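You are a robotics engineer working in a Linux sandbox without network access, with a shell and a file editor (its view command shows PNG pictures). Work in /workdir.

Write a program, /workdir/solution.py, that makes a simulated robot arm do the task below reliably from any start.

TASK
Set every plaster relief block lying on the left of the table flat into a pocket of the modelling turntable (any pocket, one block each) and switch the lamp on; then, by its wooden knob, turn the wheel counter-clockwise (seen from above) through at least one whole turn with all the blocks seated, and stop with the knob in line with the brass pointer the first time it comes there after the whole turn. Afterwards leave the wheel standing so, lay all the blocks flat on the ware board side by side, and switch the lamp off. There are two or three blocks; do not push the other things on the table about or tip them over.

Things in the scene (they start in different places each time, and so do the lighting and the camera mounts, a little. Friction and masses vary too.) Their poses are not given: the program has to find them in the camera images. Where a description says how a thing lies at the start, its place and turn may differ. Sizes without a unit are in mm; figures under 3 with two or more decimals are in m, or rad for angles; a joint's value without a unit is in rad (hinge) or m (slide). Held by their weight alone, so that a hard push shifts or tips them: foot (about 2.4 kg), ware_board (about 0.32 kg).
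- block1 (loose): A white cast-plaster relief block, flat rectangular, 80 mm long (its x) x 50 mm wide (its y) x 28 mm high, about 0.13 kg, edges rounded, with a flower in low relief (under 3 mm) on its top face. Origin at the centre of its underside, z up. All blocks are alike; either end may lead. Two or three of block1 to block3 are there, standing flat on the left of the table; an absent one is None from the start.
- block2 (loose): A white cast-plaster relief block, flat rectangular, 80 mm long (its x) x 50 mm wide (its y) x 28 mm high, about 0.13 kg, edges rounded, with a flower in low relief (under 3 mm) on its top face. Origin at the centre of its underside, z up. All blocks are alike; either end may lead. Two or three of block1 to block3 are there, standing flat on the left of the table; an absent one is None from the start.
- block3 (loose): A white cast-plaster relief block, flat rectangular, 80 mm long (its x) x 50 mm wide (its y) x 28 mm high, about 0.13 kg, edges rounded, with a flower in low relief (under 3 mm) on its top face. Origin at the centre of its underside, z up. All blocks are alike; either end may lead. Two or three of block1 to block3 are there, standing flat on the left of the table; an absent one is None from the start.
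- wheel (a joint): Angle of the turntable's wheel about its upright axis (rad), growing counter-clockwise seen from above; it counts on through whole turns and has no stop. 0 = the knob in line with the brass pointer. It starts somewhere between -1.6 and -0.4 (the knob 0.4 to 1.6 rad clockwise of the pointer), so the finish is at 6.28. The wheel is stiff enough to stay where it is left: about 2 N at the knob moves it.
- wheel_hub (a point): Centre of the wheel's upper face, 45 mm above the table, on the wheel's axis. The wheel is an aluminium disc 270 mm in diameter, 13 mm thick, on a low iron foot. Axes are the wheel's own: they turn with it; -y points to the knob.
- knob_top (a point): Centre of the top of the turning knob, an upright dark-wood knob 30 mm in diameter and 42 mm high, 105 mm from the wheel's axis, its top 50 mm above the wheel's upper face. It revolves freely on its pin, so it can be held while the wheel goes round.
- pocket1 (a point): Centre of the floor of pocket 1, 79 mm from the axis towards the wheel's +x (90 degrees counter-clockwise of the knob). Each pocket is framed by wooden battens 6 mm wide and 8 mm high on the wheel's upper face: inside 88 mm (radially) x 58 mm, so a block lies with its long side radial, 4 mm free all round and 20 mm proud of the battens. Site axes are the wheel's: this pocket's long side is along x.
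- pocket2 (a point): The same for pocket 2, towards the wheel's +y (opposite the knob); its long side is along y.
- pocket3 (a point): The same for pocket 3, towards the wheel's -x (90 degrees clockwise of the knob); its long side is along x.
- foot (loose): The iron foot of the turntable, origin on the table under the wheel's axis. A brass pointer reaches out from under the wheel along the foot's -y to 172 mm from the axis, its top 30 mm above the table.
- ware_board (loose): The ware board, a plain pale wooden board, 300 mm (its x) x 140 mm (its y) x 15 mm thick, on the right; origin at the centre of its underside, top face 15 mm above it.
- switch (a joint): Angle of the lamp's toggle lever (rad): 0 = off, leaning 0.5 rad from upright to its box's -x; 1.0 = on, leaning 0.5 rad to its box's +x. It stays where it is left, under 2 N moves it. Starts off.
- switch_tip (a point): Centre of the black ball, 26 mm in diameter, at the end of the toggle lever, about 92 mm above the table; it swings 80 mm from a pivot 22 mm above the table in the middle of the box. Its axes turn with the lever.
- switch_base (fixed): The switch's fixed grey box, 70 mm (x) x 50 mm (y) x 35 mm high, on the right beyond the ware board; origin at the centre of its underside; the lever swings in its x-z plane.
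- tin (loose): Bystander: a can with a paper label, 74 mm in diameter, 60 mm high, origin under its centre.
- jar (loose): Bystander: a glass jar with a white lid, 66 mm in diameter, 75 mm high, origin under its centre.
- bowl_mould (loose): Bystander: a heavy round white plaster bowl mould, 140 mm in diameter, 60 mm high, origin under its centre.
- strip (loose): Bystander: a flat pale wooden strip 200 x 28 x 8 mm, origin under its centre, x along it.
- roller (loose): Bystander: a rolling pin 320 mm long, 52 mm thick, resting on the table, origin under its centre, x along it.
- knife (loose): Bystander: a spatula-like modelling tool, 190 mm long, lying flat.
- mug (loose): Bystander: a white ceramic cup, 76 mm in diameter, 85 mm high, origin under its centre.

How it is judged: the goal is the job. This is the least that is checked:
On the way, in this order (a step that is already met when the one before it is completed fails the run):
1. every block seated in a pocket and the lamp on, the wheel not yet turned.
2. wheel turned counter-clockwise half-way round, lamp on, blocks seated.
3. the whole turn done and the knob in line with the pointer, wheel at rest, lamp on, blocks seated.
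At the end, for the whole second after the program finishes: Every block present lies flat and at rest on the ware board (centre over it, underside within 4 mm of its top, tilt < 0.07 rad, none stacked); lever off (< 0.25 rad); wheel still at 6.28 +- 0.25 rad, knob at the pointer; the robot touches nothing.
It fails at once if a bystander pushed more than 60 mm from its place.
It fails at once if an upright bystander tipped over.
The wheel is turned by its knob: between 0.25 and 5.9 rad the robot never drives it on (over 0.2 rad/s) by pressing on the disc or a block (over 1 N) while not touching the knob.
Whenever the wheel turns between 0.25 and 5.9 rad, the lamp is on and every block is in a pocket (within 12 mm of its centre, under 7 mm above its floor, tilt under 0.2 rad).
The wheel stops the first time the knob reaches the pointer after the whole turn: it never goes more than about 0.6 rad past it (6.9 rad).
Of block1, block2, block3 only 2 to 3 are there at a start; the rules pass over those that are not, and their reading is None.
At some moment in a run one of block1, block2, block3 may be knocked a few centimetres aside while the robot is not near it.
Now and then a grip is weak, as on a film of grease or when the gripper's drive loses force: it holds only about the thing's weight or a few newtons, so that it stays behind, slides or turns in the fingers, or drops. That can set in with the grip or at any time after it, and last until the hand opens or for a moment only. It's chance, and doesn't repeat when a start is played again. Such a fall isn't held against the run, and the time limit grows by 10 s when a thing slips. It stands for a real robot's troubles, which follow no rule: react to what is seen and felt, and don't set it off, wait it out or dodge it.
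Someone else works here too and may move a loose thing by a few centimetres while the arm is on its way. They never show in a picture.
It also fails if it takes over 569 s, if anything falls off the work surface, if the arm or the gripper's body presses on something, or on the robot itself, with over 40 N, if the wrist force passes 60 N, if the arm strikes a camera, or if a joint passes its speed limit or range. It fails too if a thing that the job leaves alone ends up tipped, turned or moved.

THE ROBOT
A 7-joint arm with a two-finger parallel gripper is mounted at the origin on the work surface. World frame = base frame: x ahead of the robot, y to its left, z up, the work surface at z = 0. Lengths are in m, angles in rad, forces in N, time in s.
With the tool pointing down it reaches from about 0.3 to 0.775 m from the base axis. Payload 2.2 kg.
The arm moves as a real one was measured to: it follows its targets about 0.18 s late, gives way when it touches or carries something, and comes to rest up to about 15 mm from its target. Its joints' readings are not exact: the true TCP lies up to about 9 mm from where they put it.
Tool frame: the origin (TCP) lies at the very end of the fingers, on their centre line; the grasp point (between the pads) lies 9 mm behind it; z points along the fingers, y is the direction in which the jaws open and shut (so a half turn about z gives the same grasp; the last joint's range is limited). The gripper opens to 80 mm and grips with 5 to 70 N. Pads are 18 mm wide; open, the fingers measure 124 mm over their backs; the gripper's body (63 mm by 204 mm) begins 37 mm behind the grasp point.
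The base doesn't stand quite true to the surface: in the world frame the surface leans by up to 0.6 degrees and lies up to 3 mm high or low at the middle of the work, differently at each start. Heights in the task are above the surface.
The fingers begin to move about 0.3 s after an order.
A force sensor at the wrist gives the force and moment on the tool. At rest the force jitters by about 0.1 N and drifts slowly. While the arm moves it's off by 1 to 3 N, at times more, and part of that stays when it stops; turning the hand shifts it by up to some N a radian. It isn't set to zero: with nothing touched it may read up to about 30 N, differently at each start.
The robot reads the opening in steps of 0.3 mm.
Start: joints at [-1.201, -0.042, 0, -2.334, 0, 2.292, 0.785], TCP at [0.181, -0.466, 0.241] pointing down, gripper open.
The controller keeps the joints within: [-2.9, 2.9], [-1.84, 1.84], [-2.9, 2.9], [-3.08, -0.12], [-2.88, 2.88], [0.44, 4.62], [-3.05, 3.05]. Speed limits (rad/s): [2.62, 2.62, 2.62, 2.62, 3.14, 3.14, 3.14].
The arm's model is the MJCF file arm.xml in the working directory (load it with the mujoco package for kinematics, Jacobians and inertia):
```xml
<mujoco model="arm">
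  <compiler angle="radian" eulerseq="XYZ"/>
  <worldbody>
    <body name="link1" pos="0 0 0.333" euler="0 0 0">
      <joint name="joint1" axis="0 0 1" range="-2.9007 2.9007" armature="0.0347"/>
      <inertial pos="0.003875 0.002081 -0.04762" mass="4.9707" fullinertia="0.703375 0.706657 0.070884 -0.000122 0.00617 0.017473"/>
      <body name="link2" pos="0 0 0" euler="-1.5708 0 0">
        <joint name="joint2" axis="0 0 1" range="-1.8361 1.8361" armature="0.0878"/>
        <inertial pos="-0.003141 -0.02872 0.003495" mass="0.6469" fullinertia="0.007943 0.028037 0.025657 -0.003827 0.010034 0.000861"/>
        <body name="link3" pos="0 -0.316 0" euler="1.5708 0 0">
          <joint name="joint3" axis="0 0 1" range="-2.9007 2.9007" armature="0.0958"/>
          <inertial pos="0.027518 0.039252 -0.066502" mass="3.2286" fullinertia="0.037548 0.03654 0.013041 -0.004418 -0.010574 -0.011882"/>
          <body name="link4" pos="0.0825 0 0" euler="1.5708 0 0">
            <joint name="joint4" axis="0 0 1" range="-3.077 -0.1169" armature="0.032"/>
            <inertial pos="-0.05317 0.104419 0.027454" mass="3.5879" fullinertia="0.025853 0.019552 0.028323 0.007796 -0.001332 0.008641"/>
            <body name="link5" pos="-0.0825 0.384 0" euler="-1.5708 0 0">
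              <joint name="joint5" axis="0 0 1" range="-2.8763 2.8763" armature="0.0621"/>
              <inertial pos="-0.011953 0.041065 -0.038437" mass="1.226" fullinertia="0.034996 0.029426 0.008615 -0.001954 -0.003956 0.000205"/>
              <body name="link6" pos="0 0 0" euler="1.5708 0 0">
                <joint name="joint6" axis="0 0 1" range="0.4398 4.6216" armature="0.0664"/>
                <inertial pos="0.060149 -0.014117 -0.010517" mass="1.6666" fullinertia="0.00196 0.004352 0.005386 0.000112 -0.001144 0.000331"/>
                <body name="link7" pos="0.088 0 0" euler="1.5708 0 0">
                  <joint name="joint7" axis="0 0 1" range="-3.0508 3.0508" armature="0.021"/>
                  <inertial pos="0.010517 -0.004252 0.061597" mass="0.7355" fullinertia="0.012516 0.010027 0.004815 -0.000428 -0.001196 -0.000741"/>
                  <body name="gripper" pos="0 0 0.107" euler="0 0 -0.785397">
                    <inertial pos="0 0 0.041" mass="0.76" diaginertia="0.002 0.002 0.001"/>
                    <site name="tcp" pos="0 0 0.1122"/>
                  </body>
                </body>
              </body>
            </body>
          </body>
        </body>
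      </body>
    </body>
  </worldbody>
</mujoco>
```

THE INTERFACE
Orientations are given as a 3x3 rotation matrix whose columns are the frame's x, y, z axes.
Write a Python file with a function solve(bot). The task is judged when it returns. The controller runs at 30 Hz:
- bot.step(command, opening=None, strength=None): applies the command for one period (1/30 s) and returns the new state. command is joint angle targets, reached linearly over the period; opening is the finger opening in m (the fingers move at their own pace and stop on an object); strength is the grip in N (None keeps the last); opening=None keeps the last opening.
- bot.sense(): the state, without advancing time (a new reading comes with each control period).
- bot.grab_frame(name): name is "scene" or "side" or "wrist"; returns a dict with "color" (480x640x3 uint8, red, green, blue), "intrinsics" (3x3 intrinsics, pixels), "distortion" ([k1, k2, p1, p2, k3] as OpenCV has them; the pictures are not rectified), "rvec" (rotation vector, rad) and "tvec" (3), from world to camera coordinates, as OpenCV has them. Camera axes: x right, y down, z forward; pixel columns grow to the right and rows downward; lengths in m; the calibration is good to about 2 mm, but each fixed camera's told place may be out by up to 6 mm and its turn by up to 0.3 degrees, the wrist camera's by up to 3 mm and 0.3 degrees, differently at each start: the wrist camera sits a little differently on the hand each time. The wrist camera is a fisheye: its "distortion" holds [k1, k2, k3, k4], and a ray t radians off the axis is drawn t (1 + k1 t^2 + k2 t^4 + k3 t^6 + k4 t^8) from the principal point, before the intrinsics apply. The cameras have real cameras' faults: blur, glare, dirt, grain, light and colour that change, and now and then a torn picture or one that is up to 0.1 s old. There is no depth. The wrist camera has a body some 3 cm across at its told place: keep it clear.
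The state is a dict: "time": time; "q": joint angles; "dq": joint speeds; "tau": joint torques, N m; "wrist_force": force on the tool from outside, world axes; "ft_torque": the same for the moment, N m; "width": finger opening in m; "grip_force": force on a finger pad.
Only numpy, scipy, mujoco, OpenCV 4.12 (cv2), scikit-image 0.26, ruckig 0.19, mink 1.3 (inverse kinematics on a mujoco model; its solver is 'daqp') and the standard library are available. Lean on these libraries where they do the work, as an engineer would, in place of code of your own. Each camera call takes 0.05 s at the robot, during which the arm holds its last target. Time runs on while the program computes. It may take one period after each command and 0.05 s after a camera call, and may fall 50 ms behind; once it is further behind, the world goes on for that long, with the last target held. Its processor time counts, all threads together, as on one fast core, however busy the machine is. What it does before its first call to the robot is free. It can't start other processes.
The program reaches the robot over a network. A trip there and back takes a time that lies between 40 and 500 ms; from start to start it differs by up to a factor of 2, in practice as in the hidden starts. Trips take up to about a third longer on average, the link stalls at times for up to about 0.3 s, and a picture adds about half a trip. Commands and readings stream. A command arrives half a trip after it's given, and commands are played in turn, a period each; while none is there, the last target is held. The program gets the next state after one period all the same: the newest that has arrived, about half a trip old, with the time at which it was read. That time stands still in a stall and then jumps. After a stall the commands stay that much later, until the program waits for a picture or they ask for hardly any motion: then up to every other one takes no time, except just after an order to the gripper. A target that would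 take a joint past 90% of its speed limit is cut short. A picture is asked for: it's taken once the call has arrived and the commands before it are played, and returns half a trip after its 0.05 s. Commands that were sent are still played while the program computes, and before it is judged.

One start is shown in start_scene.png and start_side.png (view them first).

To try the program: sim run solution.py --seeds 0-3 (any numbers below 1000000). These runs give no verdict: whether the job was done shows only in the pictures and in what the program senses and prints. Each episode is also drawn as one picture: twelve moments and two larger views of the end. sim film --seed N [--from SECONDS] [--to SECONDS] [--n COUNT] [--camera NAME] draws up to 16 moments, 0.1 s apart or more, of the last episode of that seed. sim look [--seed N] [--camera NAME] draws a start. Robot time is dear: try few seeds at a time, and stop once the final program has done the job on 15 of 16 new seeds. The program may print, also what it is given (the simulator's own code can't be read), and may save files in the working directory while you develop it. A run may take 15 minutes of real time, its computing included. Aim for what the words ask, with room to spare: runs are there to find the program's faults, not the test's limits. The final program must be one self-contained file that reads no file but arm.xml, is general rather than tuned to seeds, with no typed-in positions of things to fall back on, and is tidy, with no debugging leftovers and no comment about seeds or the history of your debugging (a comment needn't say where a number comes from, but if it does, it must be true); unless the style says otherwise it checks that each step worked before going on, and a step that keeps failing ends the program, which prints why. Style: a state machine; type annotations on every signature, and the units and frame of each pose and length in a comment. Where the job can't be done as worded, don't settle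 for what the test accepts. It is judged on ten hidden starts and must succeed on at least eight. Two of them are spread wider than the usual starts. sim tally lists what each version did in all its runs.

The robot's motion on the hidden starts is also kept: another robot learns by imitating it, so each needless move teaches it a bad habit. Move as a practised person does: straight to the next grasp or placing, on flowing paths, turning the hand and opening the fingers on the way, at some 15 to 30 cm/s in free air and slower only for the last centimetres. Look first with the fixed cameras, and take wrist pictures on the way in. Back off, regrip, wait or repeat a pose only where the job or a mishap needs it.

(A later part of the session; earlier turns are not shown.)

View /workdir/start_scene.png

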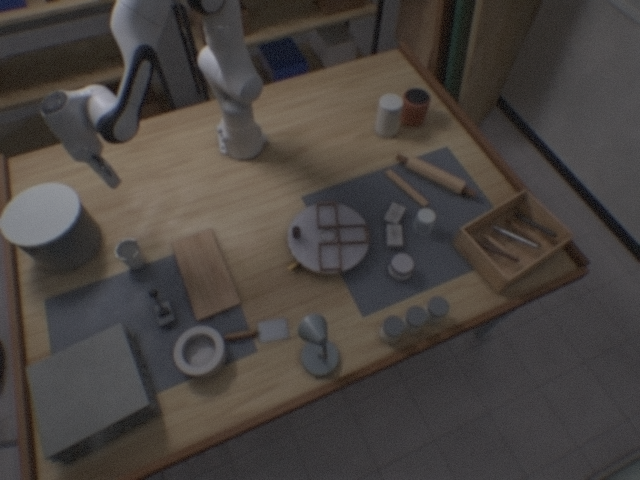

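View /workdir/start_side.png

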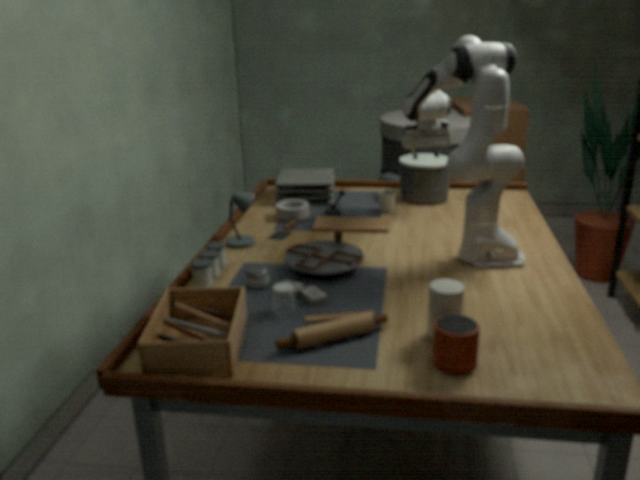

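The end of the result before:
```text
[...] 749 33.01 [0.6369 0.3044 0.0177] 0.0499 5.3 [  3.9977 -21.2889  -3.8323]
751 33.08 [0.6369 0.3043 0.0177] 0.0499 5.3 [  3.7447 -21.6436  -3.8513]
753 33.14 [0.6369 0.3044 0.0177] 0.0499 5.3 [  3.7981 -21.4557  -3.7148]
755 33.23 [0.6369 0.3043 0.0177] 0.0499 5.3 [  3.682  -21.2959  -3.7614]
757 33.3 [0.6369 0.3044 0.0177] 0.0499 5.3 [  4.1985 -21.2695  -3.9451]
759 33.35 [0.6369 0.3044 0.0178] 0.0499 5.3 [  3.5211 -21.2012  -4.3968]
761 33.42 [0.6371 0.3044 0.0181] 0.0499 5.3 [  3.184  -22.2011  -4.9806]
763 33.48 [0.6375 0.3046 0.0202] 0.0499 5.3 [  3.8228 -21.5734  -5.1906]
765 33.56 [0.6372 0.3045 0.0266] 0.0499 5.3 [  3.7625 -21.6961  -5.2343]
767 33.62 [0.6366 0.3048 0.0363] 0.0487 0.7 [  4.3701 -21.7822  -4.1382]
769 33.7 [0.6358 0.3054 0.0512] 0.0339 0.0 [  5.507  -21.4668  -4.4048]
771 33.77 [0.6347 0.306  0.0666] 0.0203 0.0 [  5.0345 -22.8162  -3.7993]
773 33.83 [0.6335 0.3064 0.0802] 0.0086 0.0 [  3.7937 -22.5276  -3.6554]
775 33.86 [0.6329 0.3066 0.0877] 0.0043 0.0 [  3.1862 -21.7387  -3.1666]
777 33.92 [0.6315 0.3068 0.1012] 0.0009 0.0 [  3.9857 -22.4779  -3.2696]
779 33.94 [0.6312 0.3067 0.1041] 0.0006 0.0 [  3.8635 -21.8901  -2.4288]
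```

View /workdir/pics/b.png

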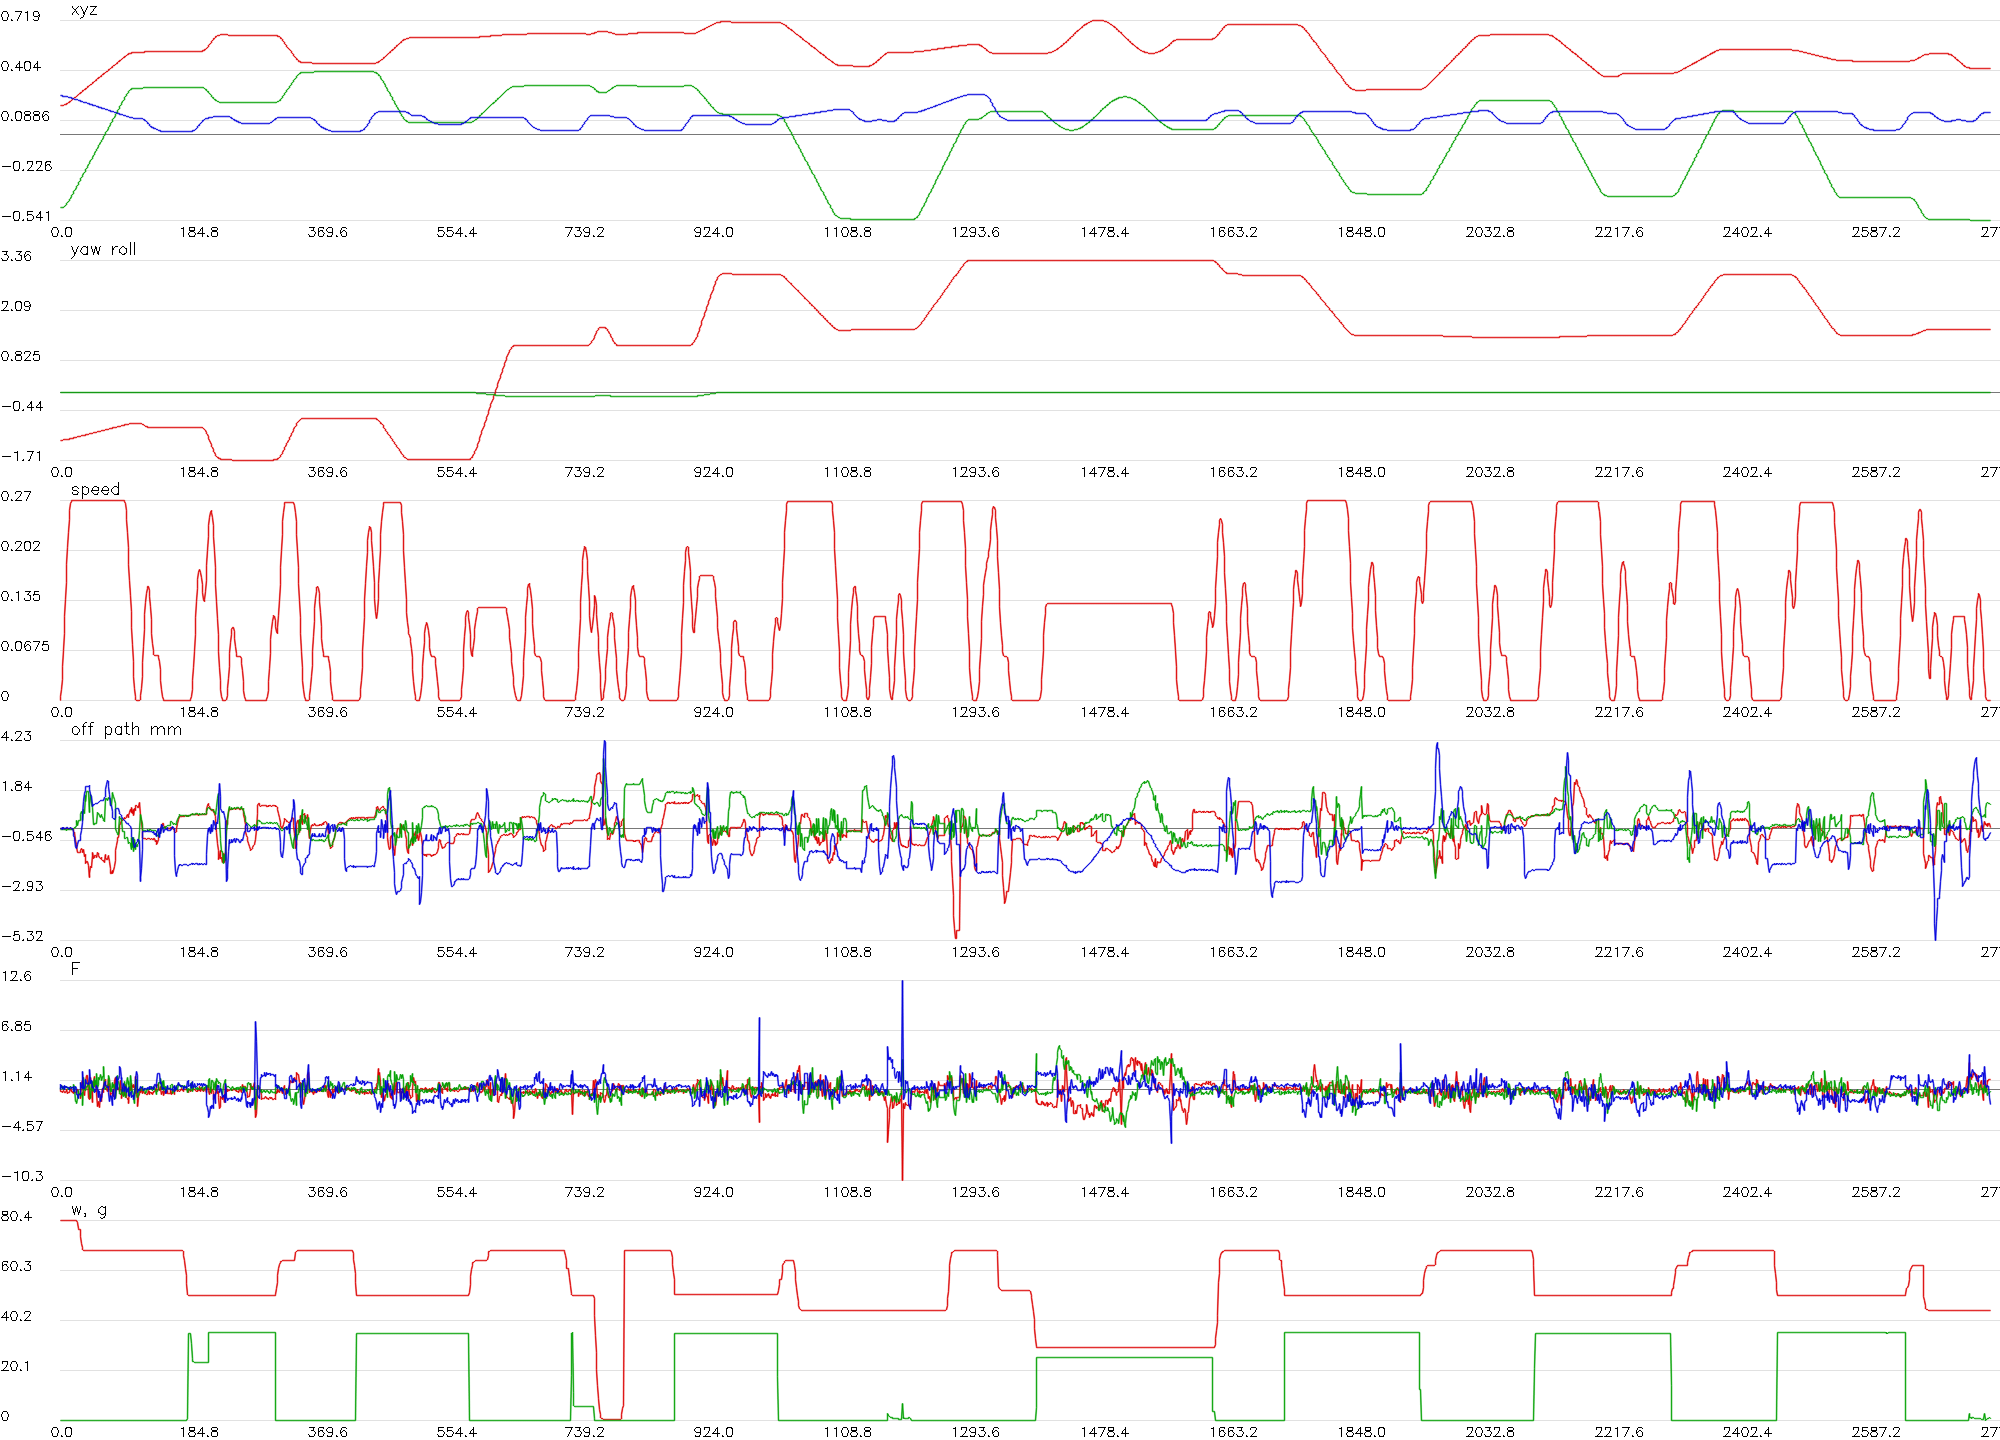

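```bash
cd /workdir/dev; wc -l p*.py; cat p1_head.py
```

```bash
cd /workdir/dev; cat p2_find.py
```

```bash
cd /workdir/dev; cat p3_arm.py
```

```bash
cd /workdir/dev; cat p4_job.py
```

```bash
cd /workdir/dev; cat rec.py run.py summ.py ed.py ev.py; cd ..; sim tally
```

```text
  428 p1_head.py
  253 p2_find.py
  321 p3_arm.py
  549 p4_job.py
    8 probe0.py
   46 probe1.py
 1605 total
"""Load plaster blocks on a turntable, turn it once under the lamp, and unload them.

Conventions: lengths in m, angles in rad, forces in N, times in s, pixels in px.  A `Pose` is a
4x4 matrix, in the world (robot base) frame unless its comment names another frame.  A `Hand` is
[x, y, z, yaw, roll] of the TCP in the world frame: the tool points down, its x axis (the wrist
camera's side) heads along `yaw`, and `roll` leans it about that axis.
"""
from __future__ import annotations

import copy
import itertools
from dataclasses import dataclass, field
from enum import Enum, auto
from functools import cached_property
from typing import Any, Callable, Sequence

import cv2
import mink
import mujoco
import numpy as np
import ruckig
from scipy import fft, ndimage, optimize
from scipy.spatial.transform import Rotation

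Array = np.ndarray
Pose = np.ndarray
Hand = np.ndarray

# Sizes of the things, m, each in its own frame.
BLOCK = np.array([0.080, 0.050, 0.028])
BLOCK_ROUNDING = 0.002
BLOCK_CORNERS = np.array(list(itertools.product((-0.041, 0.041), (-0.026, 0.026), (0.0, 0.029))))
BOARD = np.array([0.300, 0.140, 0.015])
WHEEL_RADIUS, WHEEL_TOP = 0.135, 0.045           # the top is above the table
POCKET, POCKET_RADIUS = np.array([0.088, 0.058]), 0.079
BATTEN_WIDTH, BATTEN_HEIGHT = 0.006, 0.008
KNOB_ORBIT, KNOB_RADIUS, KNOB_HEIGHT = 0.105, 0.015, 0.050
POINTER_LENGTH, POINTER_WIDTH, POINTER_TOP = 0.172, 0.014, 0.030
SWITCH_BOX = np.array([0.070, 0.050, 0.035])
LEVER_PIVOT, LEVER_LENGTH, BALL_RADIUS = 0.022, 0.080, 0.013
LEVER_LEAN = 0.5                                 # rad from upright at either end stop
JAR = (0.033, 0.075)                             # radius, height
TIN = (0.037, 0.060)                             # radius, height


# ---------------------------------------------------------------------------------- geometry

def wrap(angle: Any, period: float = 2 * np.pi) -> Any:
    """The angle (rad) brought within half a period of zero."""
    return (angle + period / 2) % period - period / 2


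def heading(angle: float) -> Array:
    """The horizontal unit vector at `angle` (rad) from +x."""
    return np.array([np.cos(angle), np.sin(angle), 0.0])


def make_pose(position: Sequence[float], yaw: float = 0.0) -> Pose:
    """An upright pose at `position` (m), turned by `yaw` (rad)."""
    pose = np.eye(4)
    pose[:2, :2] = [[np.cos(yaw), -np.sin(yaw)], [np.sin(yaw), np.cos(yaw)]]
    pose[:3, 3] = position
    return pose


def apply(pose: Pose, points: Array) -> Array:
    """Points (m) given in the frame `pose`, in that frame's parent."""
    return points @ pose[:3, :3].T + pose[:3, 3]


def yaw_of(pose: Pose) -> float:
    """Heading (rad) of the pose's x axis."""
    return float(np.arctan2(pose[1, 0], pose[0, 0]))


def tilt_of(pose: Pose) -> float:
    """Angle (rad) between the pose's z axis and the vertical."""
    return float(np.arccos(np.clip(pose[2, 2], -1.0, 1.0)))


def apart(a: Pose, b: Pose) -> float:
    """Horizontal distance (m) between two poses."""
    return float(np.linalg.norm(a[:2, 3] - b[:2, 3]))


def tool_pose(hand: Hand) -> Pose:
    """The tool frame that a `Hand` stands for."""
    pose = make_pose(hand[:3])
    pose[:3, :3] = Rotation.from_euler("ZX", [hand[3], np.pi + hand[4]]).as_matrix()
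    return pose


def pocket_pose(wheel: Pose, index: int) -> Pose:
    """Centre of the floor of pocket 0..2, x pointing outwards; `wheel` is the hub's pose."""
    angle = index * np.pi / 2
    return wheel @ make_pose(POCKET_RADIUS * heading(angle), angle)


def knob_top(wheel: Pose) -> Array:
    """Centre of the knob's top (m, world)."""
    return apply(wheel, np.array([0.0, -KNOB_ORBIT, KNOB_HEIGHT]))


def ball_centre(lean: float) -> Array:
    """Centre of the lever's ball (m, switch box frame) at `lean` rad from upright towards +x."""
    return np.array([LEVER_LENGTH * np.sin(lean), 0.0, LEVER_PIVOT + LEVER_LENGTH * np.cos(lean)])


# An outline is an N x 6 array in a thing's own frame: edge points (m) and their outward normals.

def line(start: Sequence[float], end: Sequence[float], step: float) -> Array:
    """Outline of a level line with points `step` m apart; the normals point to its right."""
    start, end = np.asarray(start, float), np.asarray(end, float)
    length = np.linalg.norm(end - start)
    count = max(2, round(length / step))
    points = start + np.outer((np.arange(count) + 0.5) / count, end - start)
    normal = np.cross((end - start) / length, [0.0, 0.0, 1.0])
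    return np.hstack([points, np.tile(normal, (count, 1))])


def rectangle(size: Sequence[float], z: float, step: float) -> Array:
    """Outline of a level rectangle of `size` (m) about the origin at height `z` (m)."""
    corners = [(sx * size[0] / 2, sy * size[1] / 2, z)
               for sx, sy in ((1, 1), (-1, 1), (-1, -1), (1, -1), (1, 1))]
    return np.vstack([line(a, b, step) for a, b in itertools.pairwise(corners)])


def circle(centre: Sequence[float], radius: float, step: float) -> Array:
    """Outline of a level circle (m) with points `step` m apart."""
    angles = np.linspace(0, 2 * np.pi, round(2 * np.pi * radius / step), endpoint=False)
    normals = np.column_stack([np.cos(angles), np.sin(angles), np.zeros_like(angles)])
    return np.hstack([centre + radius * normals, normals])


def moved(pose: Pose, outline: Array) -> Array:
    """An outline given in the frame `pose`, in that frame's parent."""
    return np.hstack([apply(pose, outline[:, :3]), outline[:, 3:] @ pose[:3, :3].T])


def bosses(step: float) -> Array:
    """Outline of the seven round bosses of the flower on a block (m, block frame)."""
    centres = [np.zeros(3)] + [0.0135 * heading(k * np.pi / 3) for k in range(6)]
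    return np.vstack([circle(c + [0, 0, BLOCK[2]], 0.0053, step) for c in centres])


def chevrons(step: float) -> Array:
    """Outline of the chevrons at either end of the flower (m, block frame)."""
    return np.vstack([line((sx * 0.032, 0, BLOCK[2]), (sx * 0.023, sy * 0.013, BLOCK[2]), step)
                      for sx in (-1, 1) for sy in (-1, 1)])


def flower(step: float) -> Array:
    """Outline of the whole relief; the chevrons count double, as the bosses also match one boss off."""
    return np.vstack([bosses(step), chevrons(step / 2)])


def pocket_frames(margin: float, step: float) -> Array:
    """Rectangles on the battens' tops, `margin` m outside the three pockets (wheel frame)."""
    frame = rectangle(POCKET + 2 * margin, BATTEN_HEIGHT, step)
    return np.vstack([moved(pocket_pose(np.eye(4), k), frame) for k in range(3)])


def box_silhouette(size: Array, rounding: float, eye: Array, step: float) -> Array:
    """Silhouette of a rounded box standing on its origin, seen from `eye` (m, box frame)."""
    centre, half = np.array([0.0, 0.0, size[2] / 2]), size / 2 - rounding
    eye = eye - centre
    parts = []
    for along in range(3):
        i, j = (along + 1) % 3, (along + 2) % 3
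        for si, sj in itertools.product((-1, 1), repeat=2):
            if (si * eye[i] > half[i]) == (sj * eye[j] > half[j]):
                continue
            count = max(2, round(2 * half[along] / step))
            points = np.zeros((count, 3))
            points[:, along] = np.linspace(-0.9, 0.9, count) * half[along]
            points[:, i], points[:, j] = si * half[i], sj * half[j]
            normal = np.cross(np.eye(3)[along], points[0] - eye)
            normal *= np.sign(normal @ points[0]) / np.linalg.norm(normal)
            parts.append(np.hstack([points + centre + rounding * normal,
                                    np.tile(normal, (count, 1))]))
    return np.vstack(parts)


def block_silhouette(eye: Array) -> Array:
    """Silhouette of a block seen from `eye` (m, block frame)."""
    return box_silhouette(BLOCK, BLOCK_ROUNDING, eye, 0.002)


def block_features(eye: Array) -> Array:
    """Silhouette and bosses of a block seen from `eye` (m, block frame)."""
    return np.vstack([block_silhouette(eye), bosses(0.003)])


def board_silhouette(eye: Array) -> Array:
    """Silhouette of the ware board seen from `eye` (m, board frame)."""
    return box_silhouette(BOARD, 0.0005, eye, 0.004)


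def batten_edges() -> Array:
    """Both edges of the battens' tops (m, wheel frame)."""
    inner = pocket_frames(0.0, 0.002)
    inner[:, 3:] *= -1
    return np.vstack([inner, pocket_frames(BATTEN_WIDTH, 0.002)])


def batten_silhouette(eye: Array) -> Array:
    """The batten edges that hide their side face from `eye` (m, wheel frame); those faces are dull."""
    edges = batten_edges()
    return edges[np.sum((eye - edges[:, :3]) * edges[:, 3:], axis=1) < 0.1 * eye[2]]


def switch_silhouette(eye: Array) -> Array:
    """Rim of the ball, switched off, and top of the box, seen from `eye` (m, switch box frame)."""
    facing = make_pose(ball_centre(-LEVER_LEAN))
    facing[:3, :3] = Rotation.align_vectors([eye - facing[:3, 3]], [[0, 0, 1]])[0].as_matrix()
    return np.vstack([moved(facing, circle(np.zeros(3), BALL_RADIUS, 0.001)),
                      rectangle(SWITCH_BOX - 0.001, SWITCH_BOX[2], 0.003)])


# ------------------------------------------------------------------------------------ vision

@dataclass
class Grid:
    """A level raster about `centre`, reaching `reach` to each side (m, world x and y)."""
    centre: Array
    reach: Array
    cell: float  # m

    def grown(self, cells: int) -> Grid:
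        return Grid(self.centre, np.asarray(self.reach) + cells * self.cell, self.cell)

    @property
    def shape(self) -> Array:
        return 2 * np.round(np.asarray(self.reach) / self.cell + 1e-6).astype(int) + 1

    @property
    def points(self) -> Array:
        """World x, y (m) of every cell."""
        index = np.moveaxis(np.indices(self.shape), 0, -1)
        return self.centre[:2] + (index - self.shape // 2) * self.cell


class View:
    """One calibrated picture, kept as log colours so that edges count by their contrast."""

    def __init__(self, frame: dict, blur: float) -> None:
        self.intrinsics = np.asarray(frame["intrinsics"], float)
        self.distortion = np.asarray(frame["distortion"], float)
        self.lens = cv2.fisheye if len(self.distortion) == 4 else cv2
        self.rvec = np.asarray(frame["rvec"], float)
        self.tvec = np.asarray(frame["tvec"], float)
        self.rotation = Rotation.from_rotvec(self.rvec).as_matrix()  # world to camera
        self.eye = -self.rotation.T @ self.tvec                      # m, world
        self.colour = cv2.GaussianBlur(frame["color"].astype(np.float32), (0, 0), blur)
        self.image = np.log(self.colour + 0.15 * self.colour.mean())
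        self.clear = np.ones(self.image.shape[:2], np.uint8)         # 0 where the view is blocked

    def project(self, points: Array) -> Array:
        """Pixels (column, row) of world points (m)."""
        points = np.ascontiguousarray(points, float).reshape(-1, 1, 3)
        return self.lens.projectPoints(points, self.rvec, self.tvec, self.intrinsics,
                                       self.distortion)[0].reshape(-1, 2)

    def project_outline(self, outline: Array, pose: Pose) -> tuple[Array, Array]:
        """Pixels of an outline placed at `pose`, and the unit direction it runs in at each."""
        points, normals = np.hsplit(moved(pose, outline), 2)
        tangents = np.cross(normals, np.where(outline[:, 5:] == 0, pose[:3, 2], self.eye - points))
        pixels, ahead = np.split(self.project(np.vstack([points, points + 1e-4 * tangents])), 2)
        return pixels, (ahead - pixels) / np.linalg.norm(ahead - pixels, axis=1, keepdims=True)

    @cached_property
    def edges(self) -> Array:
        """The picture's own edge field, at half size."""
        return edge_field(cv2.pyrDown(self.image), 0.003)

    def hide(self, points: Array) -> None:
        """Ignore what lies behind the convex hull of these world points (m)."""
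        hull = cv2.convexHull(np.clip(self.project(points), -2000, 2000).astype(np.int32))
        cv2.fillConvexPoly(self.clear, hull, 0)

    def without(self, hulls: Sequence[Array]) -> View:
        """A copy of the view in which these hulls of world points (m) are hidden too."""
        view = copy.copy(self)
        view.clear = self.clear.copy()
        for points in hulls:
            view.hide(points)
        return view

    def in_frame(self, pose: Pose) -> View:
        """A copy of the view that takes points in the frame `pose` in place of world points."""
        view = copy.copy(self)
        view.rotation, view.tvec = self.rotation @ pose[:3, :3], self.rotation @ pose[:3, 3] + self.tvec
        view.rvec, view.eye = Rotation.from_matrix(view.rotation).as_rotvec(), -view.rotation.T @ view.tvec
        return view

    def sees(self, points: Array) -> Array:
        """Which of the world points (m) are in the picture and not hidden."""
        return self.sample(self.clear, self.project(points)[None], cv2.INTER_NEAREST)[0] > 0

    @staticmethod
    def sample(image: Array, pixels: Array, mode: int = cv2.INTER_LINEAR) -> Array:
        """Values of `image` at a 2-D array of pixels; zero outside it."""
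        return cv2.remap(image, pixels.astype(np.float32), None, mode)

    def plan(self, grid: Grid, z: float, image: Array | None = None) -> tuple[Array, Array]:
        """The picture as seen from above on the plane at height `z` (m), and where it is valid."""
        corner = np.append(grid.centre[:2] - grid.shape // 2 * grid.cell, z)
        to_camera = np.column_stack([self.rotation[:, 1] * grid.cell, self.rotation[:, 0] * grid.cell,
                                     self.rotation @ corner + self.tvec])
        maps = self.lens.initUndistortRectifyMap(
            self.intrinsics, self.distortion, np.eye(3), np.linalg.inv(to_camera),
            tuple(int(n) for n in grid.shape[::-1]), cv2.CV_32FC1)
        plan = cv2.remap(self.image if image is None else image, *maps, cv2.INTER_LINEAR,
                         borderMode=cv2.BORDER_REPLICATE)
        return plan, cv2.remap(self.clear, *maps, cv2.INTER_NEAREST)


def edge_field(plan: Array, floor: float) -> Array:
    """Edge normals as complex numbers, fading for edges fainter than the grain or `floor` (per cell).

    For one channel this is the direction in which it falls; for colours, which may go either
    way, it is that direction squared.
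    """
    rows, columns = (cv2.Scharr(plan, -1, dx, 1 - dx, scale=1 / 32) for dx in (0, 1))
    if plan.ndim == 2:
        return -(rows + 1j * columns) / np.sqrt(rows ** 2 + columns ** 2 + floor ** 2)
    rr, cc, rc = (cv2.GaussianBlur(cv2.transform(product, np.full((1, 3), 1 / 3)), (0, 0), 0.8)
                  for product in (rows * rows, columns * columns, rows * columns))
    return (rr - cc + 2j * rc) / (rr + cc + floor ** 2 + 2 * np.quantile((rr + cc)[::3, ::3], 0.4))


def match(view: View, outline: Array, grid: Grid, z: float, yaws: Array, floor: float,
          image: Array | None = None) -> Array:
    """Share of the outline that lies on edges running its way, for each yaw and grid cell.

    The outline's frame stands upright at height `z` (m, world).  With a one-channel `image`,
    only edges that fall from inside to outside count.
    """
    margin = int(np.linalg.norm(outline[:, :2], axis=1).max() / grid.cell) + 2
    wide = grid.grown(margin)
    size = [fft.next_fast_len(int(n)) for n in wide.shape]
    spectrum = np.zeros((len(yaws), *size), np.complex64)
    for height in np.unique(outline[:, 2].round(4)):
        layer = outline[outline[:, 2].round(4) == height]
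        plan, valid = view.plan(wide, z + height, image)
        edges = edge_field(plan, floor) * cv2.erode(valid, np.ones((3, 3), np.uint8))
        turns = np.exp(1j * yaws)[:, None]
        spots = turns * (layer[:, 0] + 1j * layer[:, 1]) / grid.cell + margin * (1 + 1j)
        kernels = np.zeros_like(spectrum)
        np.add.at(kernels, (np.arange(len(yaws))[:, None], spots.real.round().astype(int),
                            spots.imag.round().astype(int)),
                  (turns * (layer[:, 3] + 1j * layer[:, 4])) ** (2 if image is None else 1) / len(outline))
        spectrum += fft.fft2(edges.astype(np.complex64), size) * fft.fft2(kernels).conj()
    return fft.ifft2(spectrum).real[:, :grid.shape[0], :grid.shape[1]]


def peaks(scores: Array, grid: Grid, z: float, yaws: Array, count: int,
          spacing: float) -> list[tuple[float, Pose]]:
    """The best-scoring poses at height `z` (m), at least `spacing` m apart, best first."""
    best, points, found = scores.max(axis=0), grid.points, []
    for _ in range(count):
        i, j = np.unravel_index(best.argmax(), best.shape)
        found.append((float(best[i, j]), make_pose([*points[i, j], z], yaws[scores[:, i, j].argmax()])))
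        best[np.linalg.norm(points - points[i, j], axis=2) < spacing] = -np.inf
    return found


@dataclass
class Fit:
    pose: Pose
    support: float  # share of the visible outline that lies on an edge
    visible: float  # share of the outline that is in view


def fit(view: View, silhouette: Callable[[Array], Array], guess: Pose, spread: Sequence[float],
        searches: Sequence[int], contrast: float, image: Array | None = None) -> Fit:
    """Move `guess` until its silhouette lies on the picture's edges.

    `spread` is the guess's uncertainty along and about its own axes (m, rad), `searches` the
    distances (px) searched in successive rounds, `contrast` the slope of a clear edge (per px).
    With a one-channel `image`, only edges that fall from inside to outside count.
    """
    def shifted(change: Array) -> Pose:
        step = make_pose(change[:3] * spread[:3])
        step[:3, :3] = cv2.Rodrigues(change[3:] * spread[3:])[0]
        return guess @ step

    spread, change = np.asarray(spread), np.zeros(6)
    for search in searches:
        pose = shifted(change)
        whole = silhouette(apply(np.linalg.inv(pose), view.eye))
        outline = whole[view.sees(apply(pose, whole[:, :3]))]
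        if len(outline) < 12:
            return Fit(pose, 0.0, 0.0)
        pixels, along = view.project_outline(outline, pose)
        across = along[:, ::-1] * [1, -1]

        offsets = np.arange(-search - 1.5, search + 2)
        lines = pixels[:, None] + offsets[:, None] * across[:, None]
        profile = np.mean([view.sample(view.image if image is None else image,
                                       lines + k * along[:, None]) for k in (-2, 0, 2)], axis=0)
        slope = np.diff(profile, axis=1)
        strength = np.sqrt(np.mean(slope ** 2, axis=2)) if image is None else np.maximum(-slope, 0)
        valid = view.sample(view.clear, lines, cv2.INTER_NEAREST)
        strength *= valid[:, 1:] * valid[:, :-1]
        before, here, after = strength[:, :-2], strength[:, 1:-1], strength[:, 2:]
        distance = np.arange(-search, search + 1)
        merit = np.tanh(here / (3 * contrast)) * (here >= before) * (here > after)
        rows = np.arange(len(pixels))
        at = rows, np.argmax(merit * np.exp(-0.5 * (distance / search) ** 2), axis=1)
        bend = np.minimum(before[at] - 2 * here[at] + after[at], -1e-9)
        shift = distance[at[1]] + np.clip(0.5 * (before[at] - after[at]) / bend, -0.5, 0.5)
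        targets = pixels + shift[:, None] * across
        weight = np.minimum(here[at] / contrast, 1.0) * (merit[at] > 0)

        def misses(change: Array) -> Array:
            seen = view.project(apply(shifted(change), outline[:, :3]))
            return np.sum((seen - targets) * across, axis=1)

        jacobian = optimize.approx_fprime(change, misses, 1e-3)
        miss_at_guess = misses(change) - jacobian @ change
        for scale in np.geomspace(search, 0.5 + search / 8, 8):  # px; outliers count less and less
            trust = weight / (1 + ((miss_at_guess + jacobian @ change) / scale) ** 2) ** 2
            weighted = jacobian.T * trust / 4
            change = -np.linalg.solve(weighted @ jacobian + np.eye(6), weighted @ miss_at_guess)
    support = np.mean((np.abs(misses(change)) < 2.0) & (weight > 0.5))
    return Fit(shifted(change), float(support), len(outline) / len(whole))
```

```text

def colour_at(view: View, points: Array) -> Array:
    """Median log colour (red, green, blue) at world points (m)."""
    return np.median(view.sample(view.image, view.project(points)[None])[0], axis=0)


def trace(view: View, outline: Array, pose: Pose) -> float:
    """How well (-1..1) the visible part of an outline at `pose` follows the picture's edges."""
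    pixels, along = view.project_outline(outline, pose)
    seen = view.sample(view.clear, pixels[None], cv2.INTER_NEAREST)[0] > 0
    column, row = np.minimum(np.round(pixels[seen] / 2).astype(int), np.array(view.edges.shape[::-1]) - 1).T
    agreement = view.edges[row, column] * (along[seen, 0] + 1j * along[seen, 1]) ** 2
    return float(agreement.real.sum() / max(seen.sum(), len(outline) / 3))


# Fixed cameras: rough places (to about 1 cm) of everything, searched for over the arm's reach.

FIXED_FLOOR = 0.005   # log colour per cell: fainter edges are ignored
REACH = (0.24, 0.82)  # m from the base axis: where things are looked for


def in_reach(grid: Grid) -> Array:
    """Which cells lie where things are looked for."""
    radius = np.linalg.norm(grid.points, axis=2)
    return (radius > REACH[0]) & (radius < REACH[1])


def half_table(side: int, cell: float) -> Grid:
    """The arm's reach ahead of it on the left (+1), on the right (-1) or in the middle (0)."""
    return Grid(np.array([REACH[1] / 2 + 0.09, 0.31 * side]), np.array([0.32, 0.33]), cell)


def survey_wheel(scene: View, grid: Grid) -> tuple[float, Pose]:
    """Score and hub pose of the wheel."""
    outline = np.vstack([pocket_frames(BATTEN_WIDTH / 2, 0.004),
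                         circle([0, 0, 0], WHEEL_RADIUS, 0.008)])
    outline[:, 2] = 0.75 * BATTEN_HEIGHT
    yaws = np.arange(-np.pi, np.pi, 0.06)
    scores = match(scene, outline, grid, WHEEL_TOP, yaws, FIXED_FLOOR)
    return peaks(scores, grid, WHEEL_TOP, yaws, 1, 0.0)[0]


def survey_upright(scene: View, side: View, size: tuple[float, float]) -> tuple[float, Pose]:
    """Score and pose of the jar or tin: a round top of this radius and height (m) in both views."""
    grid, yaws = half_table(1, 0.0025), np.zeros(1)
    top = circle([0, 0, size[1]], size[0], 0.002)
    from_side = match(side, top, grid, 0.0, yaws, FIXED_FLOOR)
    scores = match(scene, top, grid, 0.0, yaws, FIXED_FLOOR)
    scores += 0.5 * ndimage.maximum_filter(from_side, (1, 7, 13))
    found = peaks(scores, grid, 0.0, yaws, 4, 0.05)

    def is_shadow(pose: Pose) -> bool:
        inside, outside = (colour_at(scene, apply(pose, circle([0, 0, size[1]], r, 0.003)[:, :3]))
                           for r in (size[0] / 2, size[0] + 0.012))
        return bool(np.mean(inside - outside) < -0.08)

    return next((f for f in found if not is_shadow(f[1])), found[0])


def survey_blocks(scene: View, grid: Grid, z: float, allowed: Array) -> list[Pose]:
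    """White rectangles of a block's size standing at height `z` (m), clearest first."""
    yaws = np.arange(0, np.pi, np.pi / 36)
    top = BLOCK[2] - 0.001
    scores = match(scene, rectangle(BLOCK, top, 0.002), grid, z, yaws, FIXED_FLOOR) * allowed
    face = np.vstack([rectangle(BLOCK - inset, top, 0.004) for inset in (0.012, 0.024, 0.036)])
    blocks, tint = [], None
    for score, pose in peaks(scores, grid, z, yaws, 8, 0.045):
        inside = colour_at(scene, apply(pose, face[:, :3]))
        outside = colour_at(scene, apply(pose, rectangle(BLOCK + 0.024, top, 0.004)[:, :3]))
        redness = inside[0] - inside[2]
        if score > 0.42 and inside[2] - outside[2] > 0.07 and (tint is None or redness < tint + 0.14):
            tint = redness if tint is None else tint
            blocks.append(pose)
    return blocks


def survey_board(scene: View, side: View) -> tuple[float, Pose]:
    """Score and pose of the ware board."""
    grid, yaws = half_table(-1, 0.004), np.arange(-0.75, 0.75, 0.03)
    outline = rectangle(BOARD, 0.8 * BOARD[2], 0.004)
    scores = (match(scene, outline, grid, 0.0, yaws, FIXED_FLOOR)
              + 0.5 * match(side, outline, grid, 0.0, yaws, FIXED_FLOOR))
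    return peaks(scores * in_reach(grid), grid, 0.0, yaws, 1, 0.0)[0]


def survey_switch(scene: View, side: View, board: Pose) -> list[Pose]:
    """Likely poses of the switch box beyond the board: a dark ball over a dark box in both views."""
    grid = Grid(board[:2, 3] + [0.06, -0.19], np.array([0.17, 0.11]), 0.003)
    yaws = np.arange(-0.4, 0.41, 0.1)

    def dark_spots(view: View, inner: float, outer: float) -> Array:
        """Darker than the surroundings on all sides; `inner` and `outer` are radii in m."""
        grey = view.image.mean(axis=2)
        px = view.intrinsics[0, 0] / np.linalg.norm(view.eye - board[:3, 3])
        spot = cv2.GaussianBlur(grey, (0, 0), inner * px)
        brush = cv2.getStructuringElement(cv2.MORPH_ELLIPSE, (2 * round(outer * px) + 1,) * 2)
        return np.tanh(cv2.morphologyEx(spot, cv2.MORPH_BLACKHAT, brush) / 0.25)

    cues = []
    for view in (scene, side):
        box = view.plan(grid, SWITCH_BOX[2] * 0.7, dark_spots(view, 0.010, 0.055))[0]
        spots, balls = dark_spots(view, 0.004, 0.020), []
        for yaw in yaws:
            ball = apply(make_pose([*grid.centre, 0.0], yaw), ball_centre(-LEVER_LEAN))
            balls.append(view.plan(Grid(ball, grid.reach, grid.cell), ball[2], spots)[0])
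        cues += [np.broadcast_to(box, np.shape(balls)), ndimage.maximum_filter(balls, (1, 3, 5))]
    scores = np.mean(cues, axis=0) + 0.5 * np.min(cues, axis=0) - 0.1 * np.abs(yaws)[:, None, None]
    return [pose for _, pose in peaks(scores * in_reach(grid), grid, 0.0, yaws, 3, 0.08)]


# Wrist camera: exact poses, in the frame that the joints' readings give where the picture is taken.

WRIST_FLOOR = 0.006  # log colour per cell: fainter edges are ignored


def see_blocks(view: View, near: Pose, reach: float, count: int) -> list[Pose]:
    """Blocks lying flower up within `reach` (m) of `near` and at about its height, nearest first."""
    grid = Grid(near[:2, 3], np.array([reach, reach]), 0.00125 if reach < 0.1 else 0.0017)
    relief, yaws = flower(0.0015), np.arange(0, np.pi, np.pi / 32)
    scores = match(view, np.vstack([relief, rectangle(BLOCK, BLOCK[2], 0.002)]), grid, near[2, 3],
                   yaws, WRIST_FLOOR)
    blocks = []
    for score, guess in peaks(scores, grid, near[2, 3], yaws, count, 0.04):
        if score < 0.12:
            break
        found = fit(view, block_silhouette, guess, (0.004, 0.004, 0.008, 0.03, 0.03, 0.08),
                    (8, 5, 3), 0.012)
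        if (found.support > 0.55 and np.abs(found.pose[:2, 3] - grid.centre).max() < reach - 0.004
                and trace(view, relief, found.pose) > 0.22):
            blocks.append(found.pose)
    return sorted(blocks, key=lambda pose: apart(pose, near))


def see_wheel(view: View, near: Pose, reach: float, turn: float) -> Pose | None:
    """The hub's pose, within `reach` (m) and `turn` (rad) of `near`, from the brown battens."""
    brown = view.image[..., 0] - view.image[..., 1]
    grid = Grid(near[:2, 3], np.array([reach, reach]), 0.002)
    yaws = yaw_of(near) + np.arange(-turn, turn, 0.025)
    scores = match(view, batten_edges(), grid, near[2, 3], yaws, 0.015,
                   cv2.GaussianBlur(brown, (0, 0), 4.0))
    found = max((fit(view, batten_silhouette, guess, (0.005, 0.005, 0.006, 0.003, 0.003, 0.05),
                     (24, 12, 5, 3), 0.008, brown)
                 for _, guess in peaks(scores, grid, near[2, 3], yaws, 3, 0.012)),
                key=lambda f: f.support ** 2 * f.visible)
    return found.pose if found.support > 0.52 and found.visible > 0.06 else None


def see_pointer(view: View, wheel: Pose, yaws: Array) -> tuple[float, float]:
    """Score of the brass pointer and the wheel's yaw (rad, among `yaws`) that puts the knob at it."""
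    z, half, root = POINTER_TOP - WHEEL_TOP, POINTER_WIDTH / 2, WHEEL_RADIUS + 0.005
    neck = POINTER_LENGTH - half
    corners = [(-half, -root, z), (-half, -neck, z), (0, -POINTER_LENGTH, z), (half, -neck, z),
               (half, -root, z)]
    outline = np.vstack([line(a, b, 0.001) for a, b in itertools.pairwise(corners)])
    poses = [make_pose(wheel[:3, 3], yaw) for yaw in yaws]

    def colours(x: float) -> Array:
        strip = line((x, -root - 0.004, z), (x, -neck, z), 0.002)[:, :3]
        pixels = view.project(np.array([apply(pose, strip) for pose in poses]))
        return np.median(view.sample(view.image, pixels.reshape(len(poses), -1, 2)), axis=1)

    middle = (colours(-0.003) + colours(0.003)) / 2
    flanks = [middle - colours(x) for x in (-half - 0.003, half + 0.003)]
    yellower = np.min([f[:, 1] - f[:, 2] for f in flanks], axis=0)
    brighter = np.min([f[:, 1] for f in flanks], axis=0)
    scores = (np.array([trace(view, outline, pose) for pose in poses])
              + 0.5 * np.tanh(yellower / 0.15) + 0.25 * np.tanh(brighter / 0.3))
    scores *= view.sees(np.array([apply(pose, np.array([0, -neck, z])) for pose in poses]))
    scores = ndimage.gaussian_filter1d(scores, 1.0)
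    return float(scores.max()), float(yaws[scores.argmax()])


def see_board(view: View, near: Pose) -> Pose | None:
    """The ware board's pose, within a few centimetres of `near`."""
    grid = Grid(near[:2, 3], np.array([0.06, 0.06]), 0.002)
    yaws = yaw_of(near) + np.arange(-0.3, 0.3, 0.015)
    outline, woody = rectangle(BOARD, BOARD[2], 0.002), view.image[..., 0] - view.image[..., 2]
    scores = (match(view, outline, grid, near[2, 3], yaws, 0.02)
              + match(view, outline, grid, near[2, 3], yaws, 0.05, woody)
              - np.linalg.norm(grid.points - grid.centre, axis=2))
    guess = peaks(scores, grid, near[2, 3], yaws, 1, 0.0)[0][1]
    found = fit(view, board_silhouette, guess, (0.004, 0.004, 0.002, 0.002, 0.002, 0.03),
                (6, 4), 0.02)
    return found.pose if found.support > 0.45 else None


def see_switch(view: View, near: Pose) -> Pose | None:
    """The switch box's pose, within a few centimetres of `near`, while its lever is off."""
    grid = Grid(near[:2, 3], np.array([0.05, 0.05]), 0.0015)
    yaws = yaw_of(near) + np.arange(-0.7, 0.7, 0.04)
    outline = np.vstack([circle(ball_centre(-LEVER_LEAN), BALL_RADIUS, 0.0007),
                         rectangle(SWITCH_BOX, SWITCH_BOX[2], 0.002)])
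    scores = match(view, outline, grid, near[2, 3], yaws, 2 * WRIST_FLOOR)
    guess = peaks(scores, grid, near[2, 3], yaws, 1, 0.0)[0][1]
    found = fit(view, switch_silhouette, guess, (0.004, 0.004, 0.006, 0.004, 0.004, 0.08),
                (8, 5, 3), 0.015)
    lean = see_lever(view, found.pose)
    return found.pose if found.support > 0.55 and lean is not None and abs(lean + LEVER_LEAN) < 0.1 else None


def see_lever(view: View, switch: Pose) -> float | None:
    """The lever's lean (rad from upright towards the box's +x), from the rim of its ball."""
    grid = Grid(switch[:2, 3], np.array([0.06, 0.06]), 0.001)
    local = (grid.points - switch[:2, 3]) @ switch[:2, :2]
    best = 0.45, None
    for height in (0.092, 0.097, 0.102):
        rim = circle([0, 0, height], 1.03 * BALL_RADIUS, 0.001)
        scores = (match(view, rim, grid, switch[2, 3], np.zeros(1), WRIST_FLOOR)[0]
                  + match(view, rim, grid, switch[2, 3], np.zeros(1), 0.02, -view.image.mean(axis=2))[0]) / 2
        lean = np.arcsin(np.clip(local[..., 0] / LEVER_LENGTH, -1, 1))
        scores *= ((np.abs(local[..., 1]) < 0.01)
                   & (np.abs(LEVER_PIVOT + LEVER_LENGTH * np.cos(lean) - height) < 0.005))
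        if scores.max() > best[0]:
            best = scores.max(), float(lean.flat[scores.argmax()])
    return best[1]


def see_upright(view: View, near: Pose, size: tuple[float, float]) -> Pose | None:
    """The pose of the jar or tin (radius and height in m), within a few centimetres of `near`."""
    grid, yaws = Grid(near[:2, 3], np.array([0.05, 0.05]), 0.0015), np.zeros(1)
    scores = match(view, circle([0, 0, size[1]], size[0], 0.001), grid, near[2, 3], yaws, 0.02)
    score, pose = peaks(scores, grid, near[2, 3], yaws, 1, 0.0)[0]
    return pose if score > 0.45 else None


def see_held_block(view: View, expected: Pose, askew: float) -> Pose | None:
    """The pose of the block in the hand, which may have slid or swung between the pads.

    `askew` (rad) is how unsure its lean towards one pad is.
    """
    relief, grid, yaws = flower(0.002), Grid(np.zeros(2), np.array([0.024, 0.004]), 0.0008), np.zeros(1)
    near_end = np.sign(apply(np.linalg.inv(expected), view.eye)[0]) * BLOCK[0] / 2
    outline = np.vstack([relief, rectangle(BLOCK - 0.001, BLOCK[2], 0.002),
                         line((near_end, -0.022, 0.0), (near_end, 0.022, 0.0), 0.001)])
    best = 0.7, None
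    for swing in (0.0, -0.2, 0.2, -0.4, 0.4, -0.6, 0.6):
        pads = np.array([0.0, 0.0, 0.75 * BLOCK[2]])
        turn = make_pose(pads)
        turn[:3, :3] = Rotation.from_euler("y", swing).as_matrix()
        frame = expected @ turn @ make_pose(-pads)
        scores = match(view.in_frame(frame), outline, grid, 0.0, yaws, 0.004)
        for _, slid in peaks(scores, grid, 0.0, yaws, 3, 0.005):
            spread = (0.002, 0.002, 0.004, askew, 0.1 if swing else 0.04, 0.01)
            pose = fit(view, block_features, frame @ slid, spread, (10, 6, 4), 0.006).pose
            silhouette = block_silhouette(apply(np.linalg.inv(pose), view.eye))
            likeness = trace(view, relief, pose) + trace(view, silhouette, pose)
            likeness -= 0.2 * abs(swing) + 6.0 * abs(slid[0, 3])
            if likeness > best[0]:
                best = likeness, pose
        if best[0] > 1.05:
            break
    return best[1]
```

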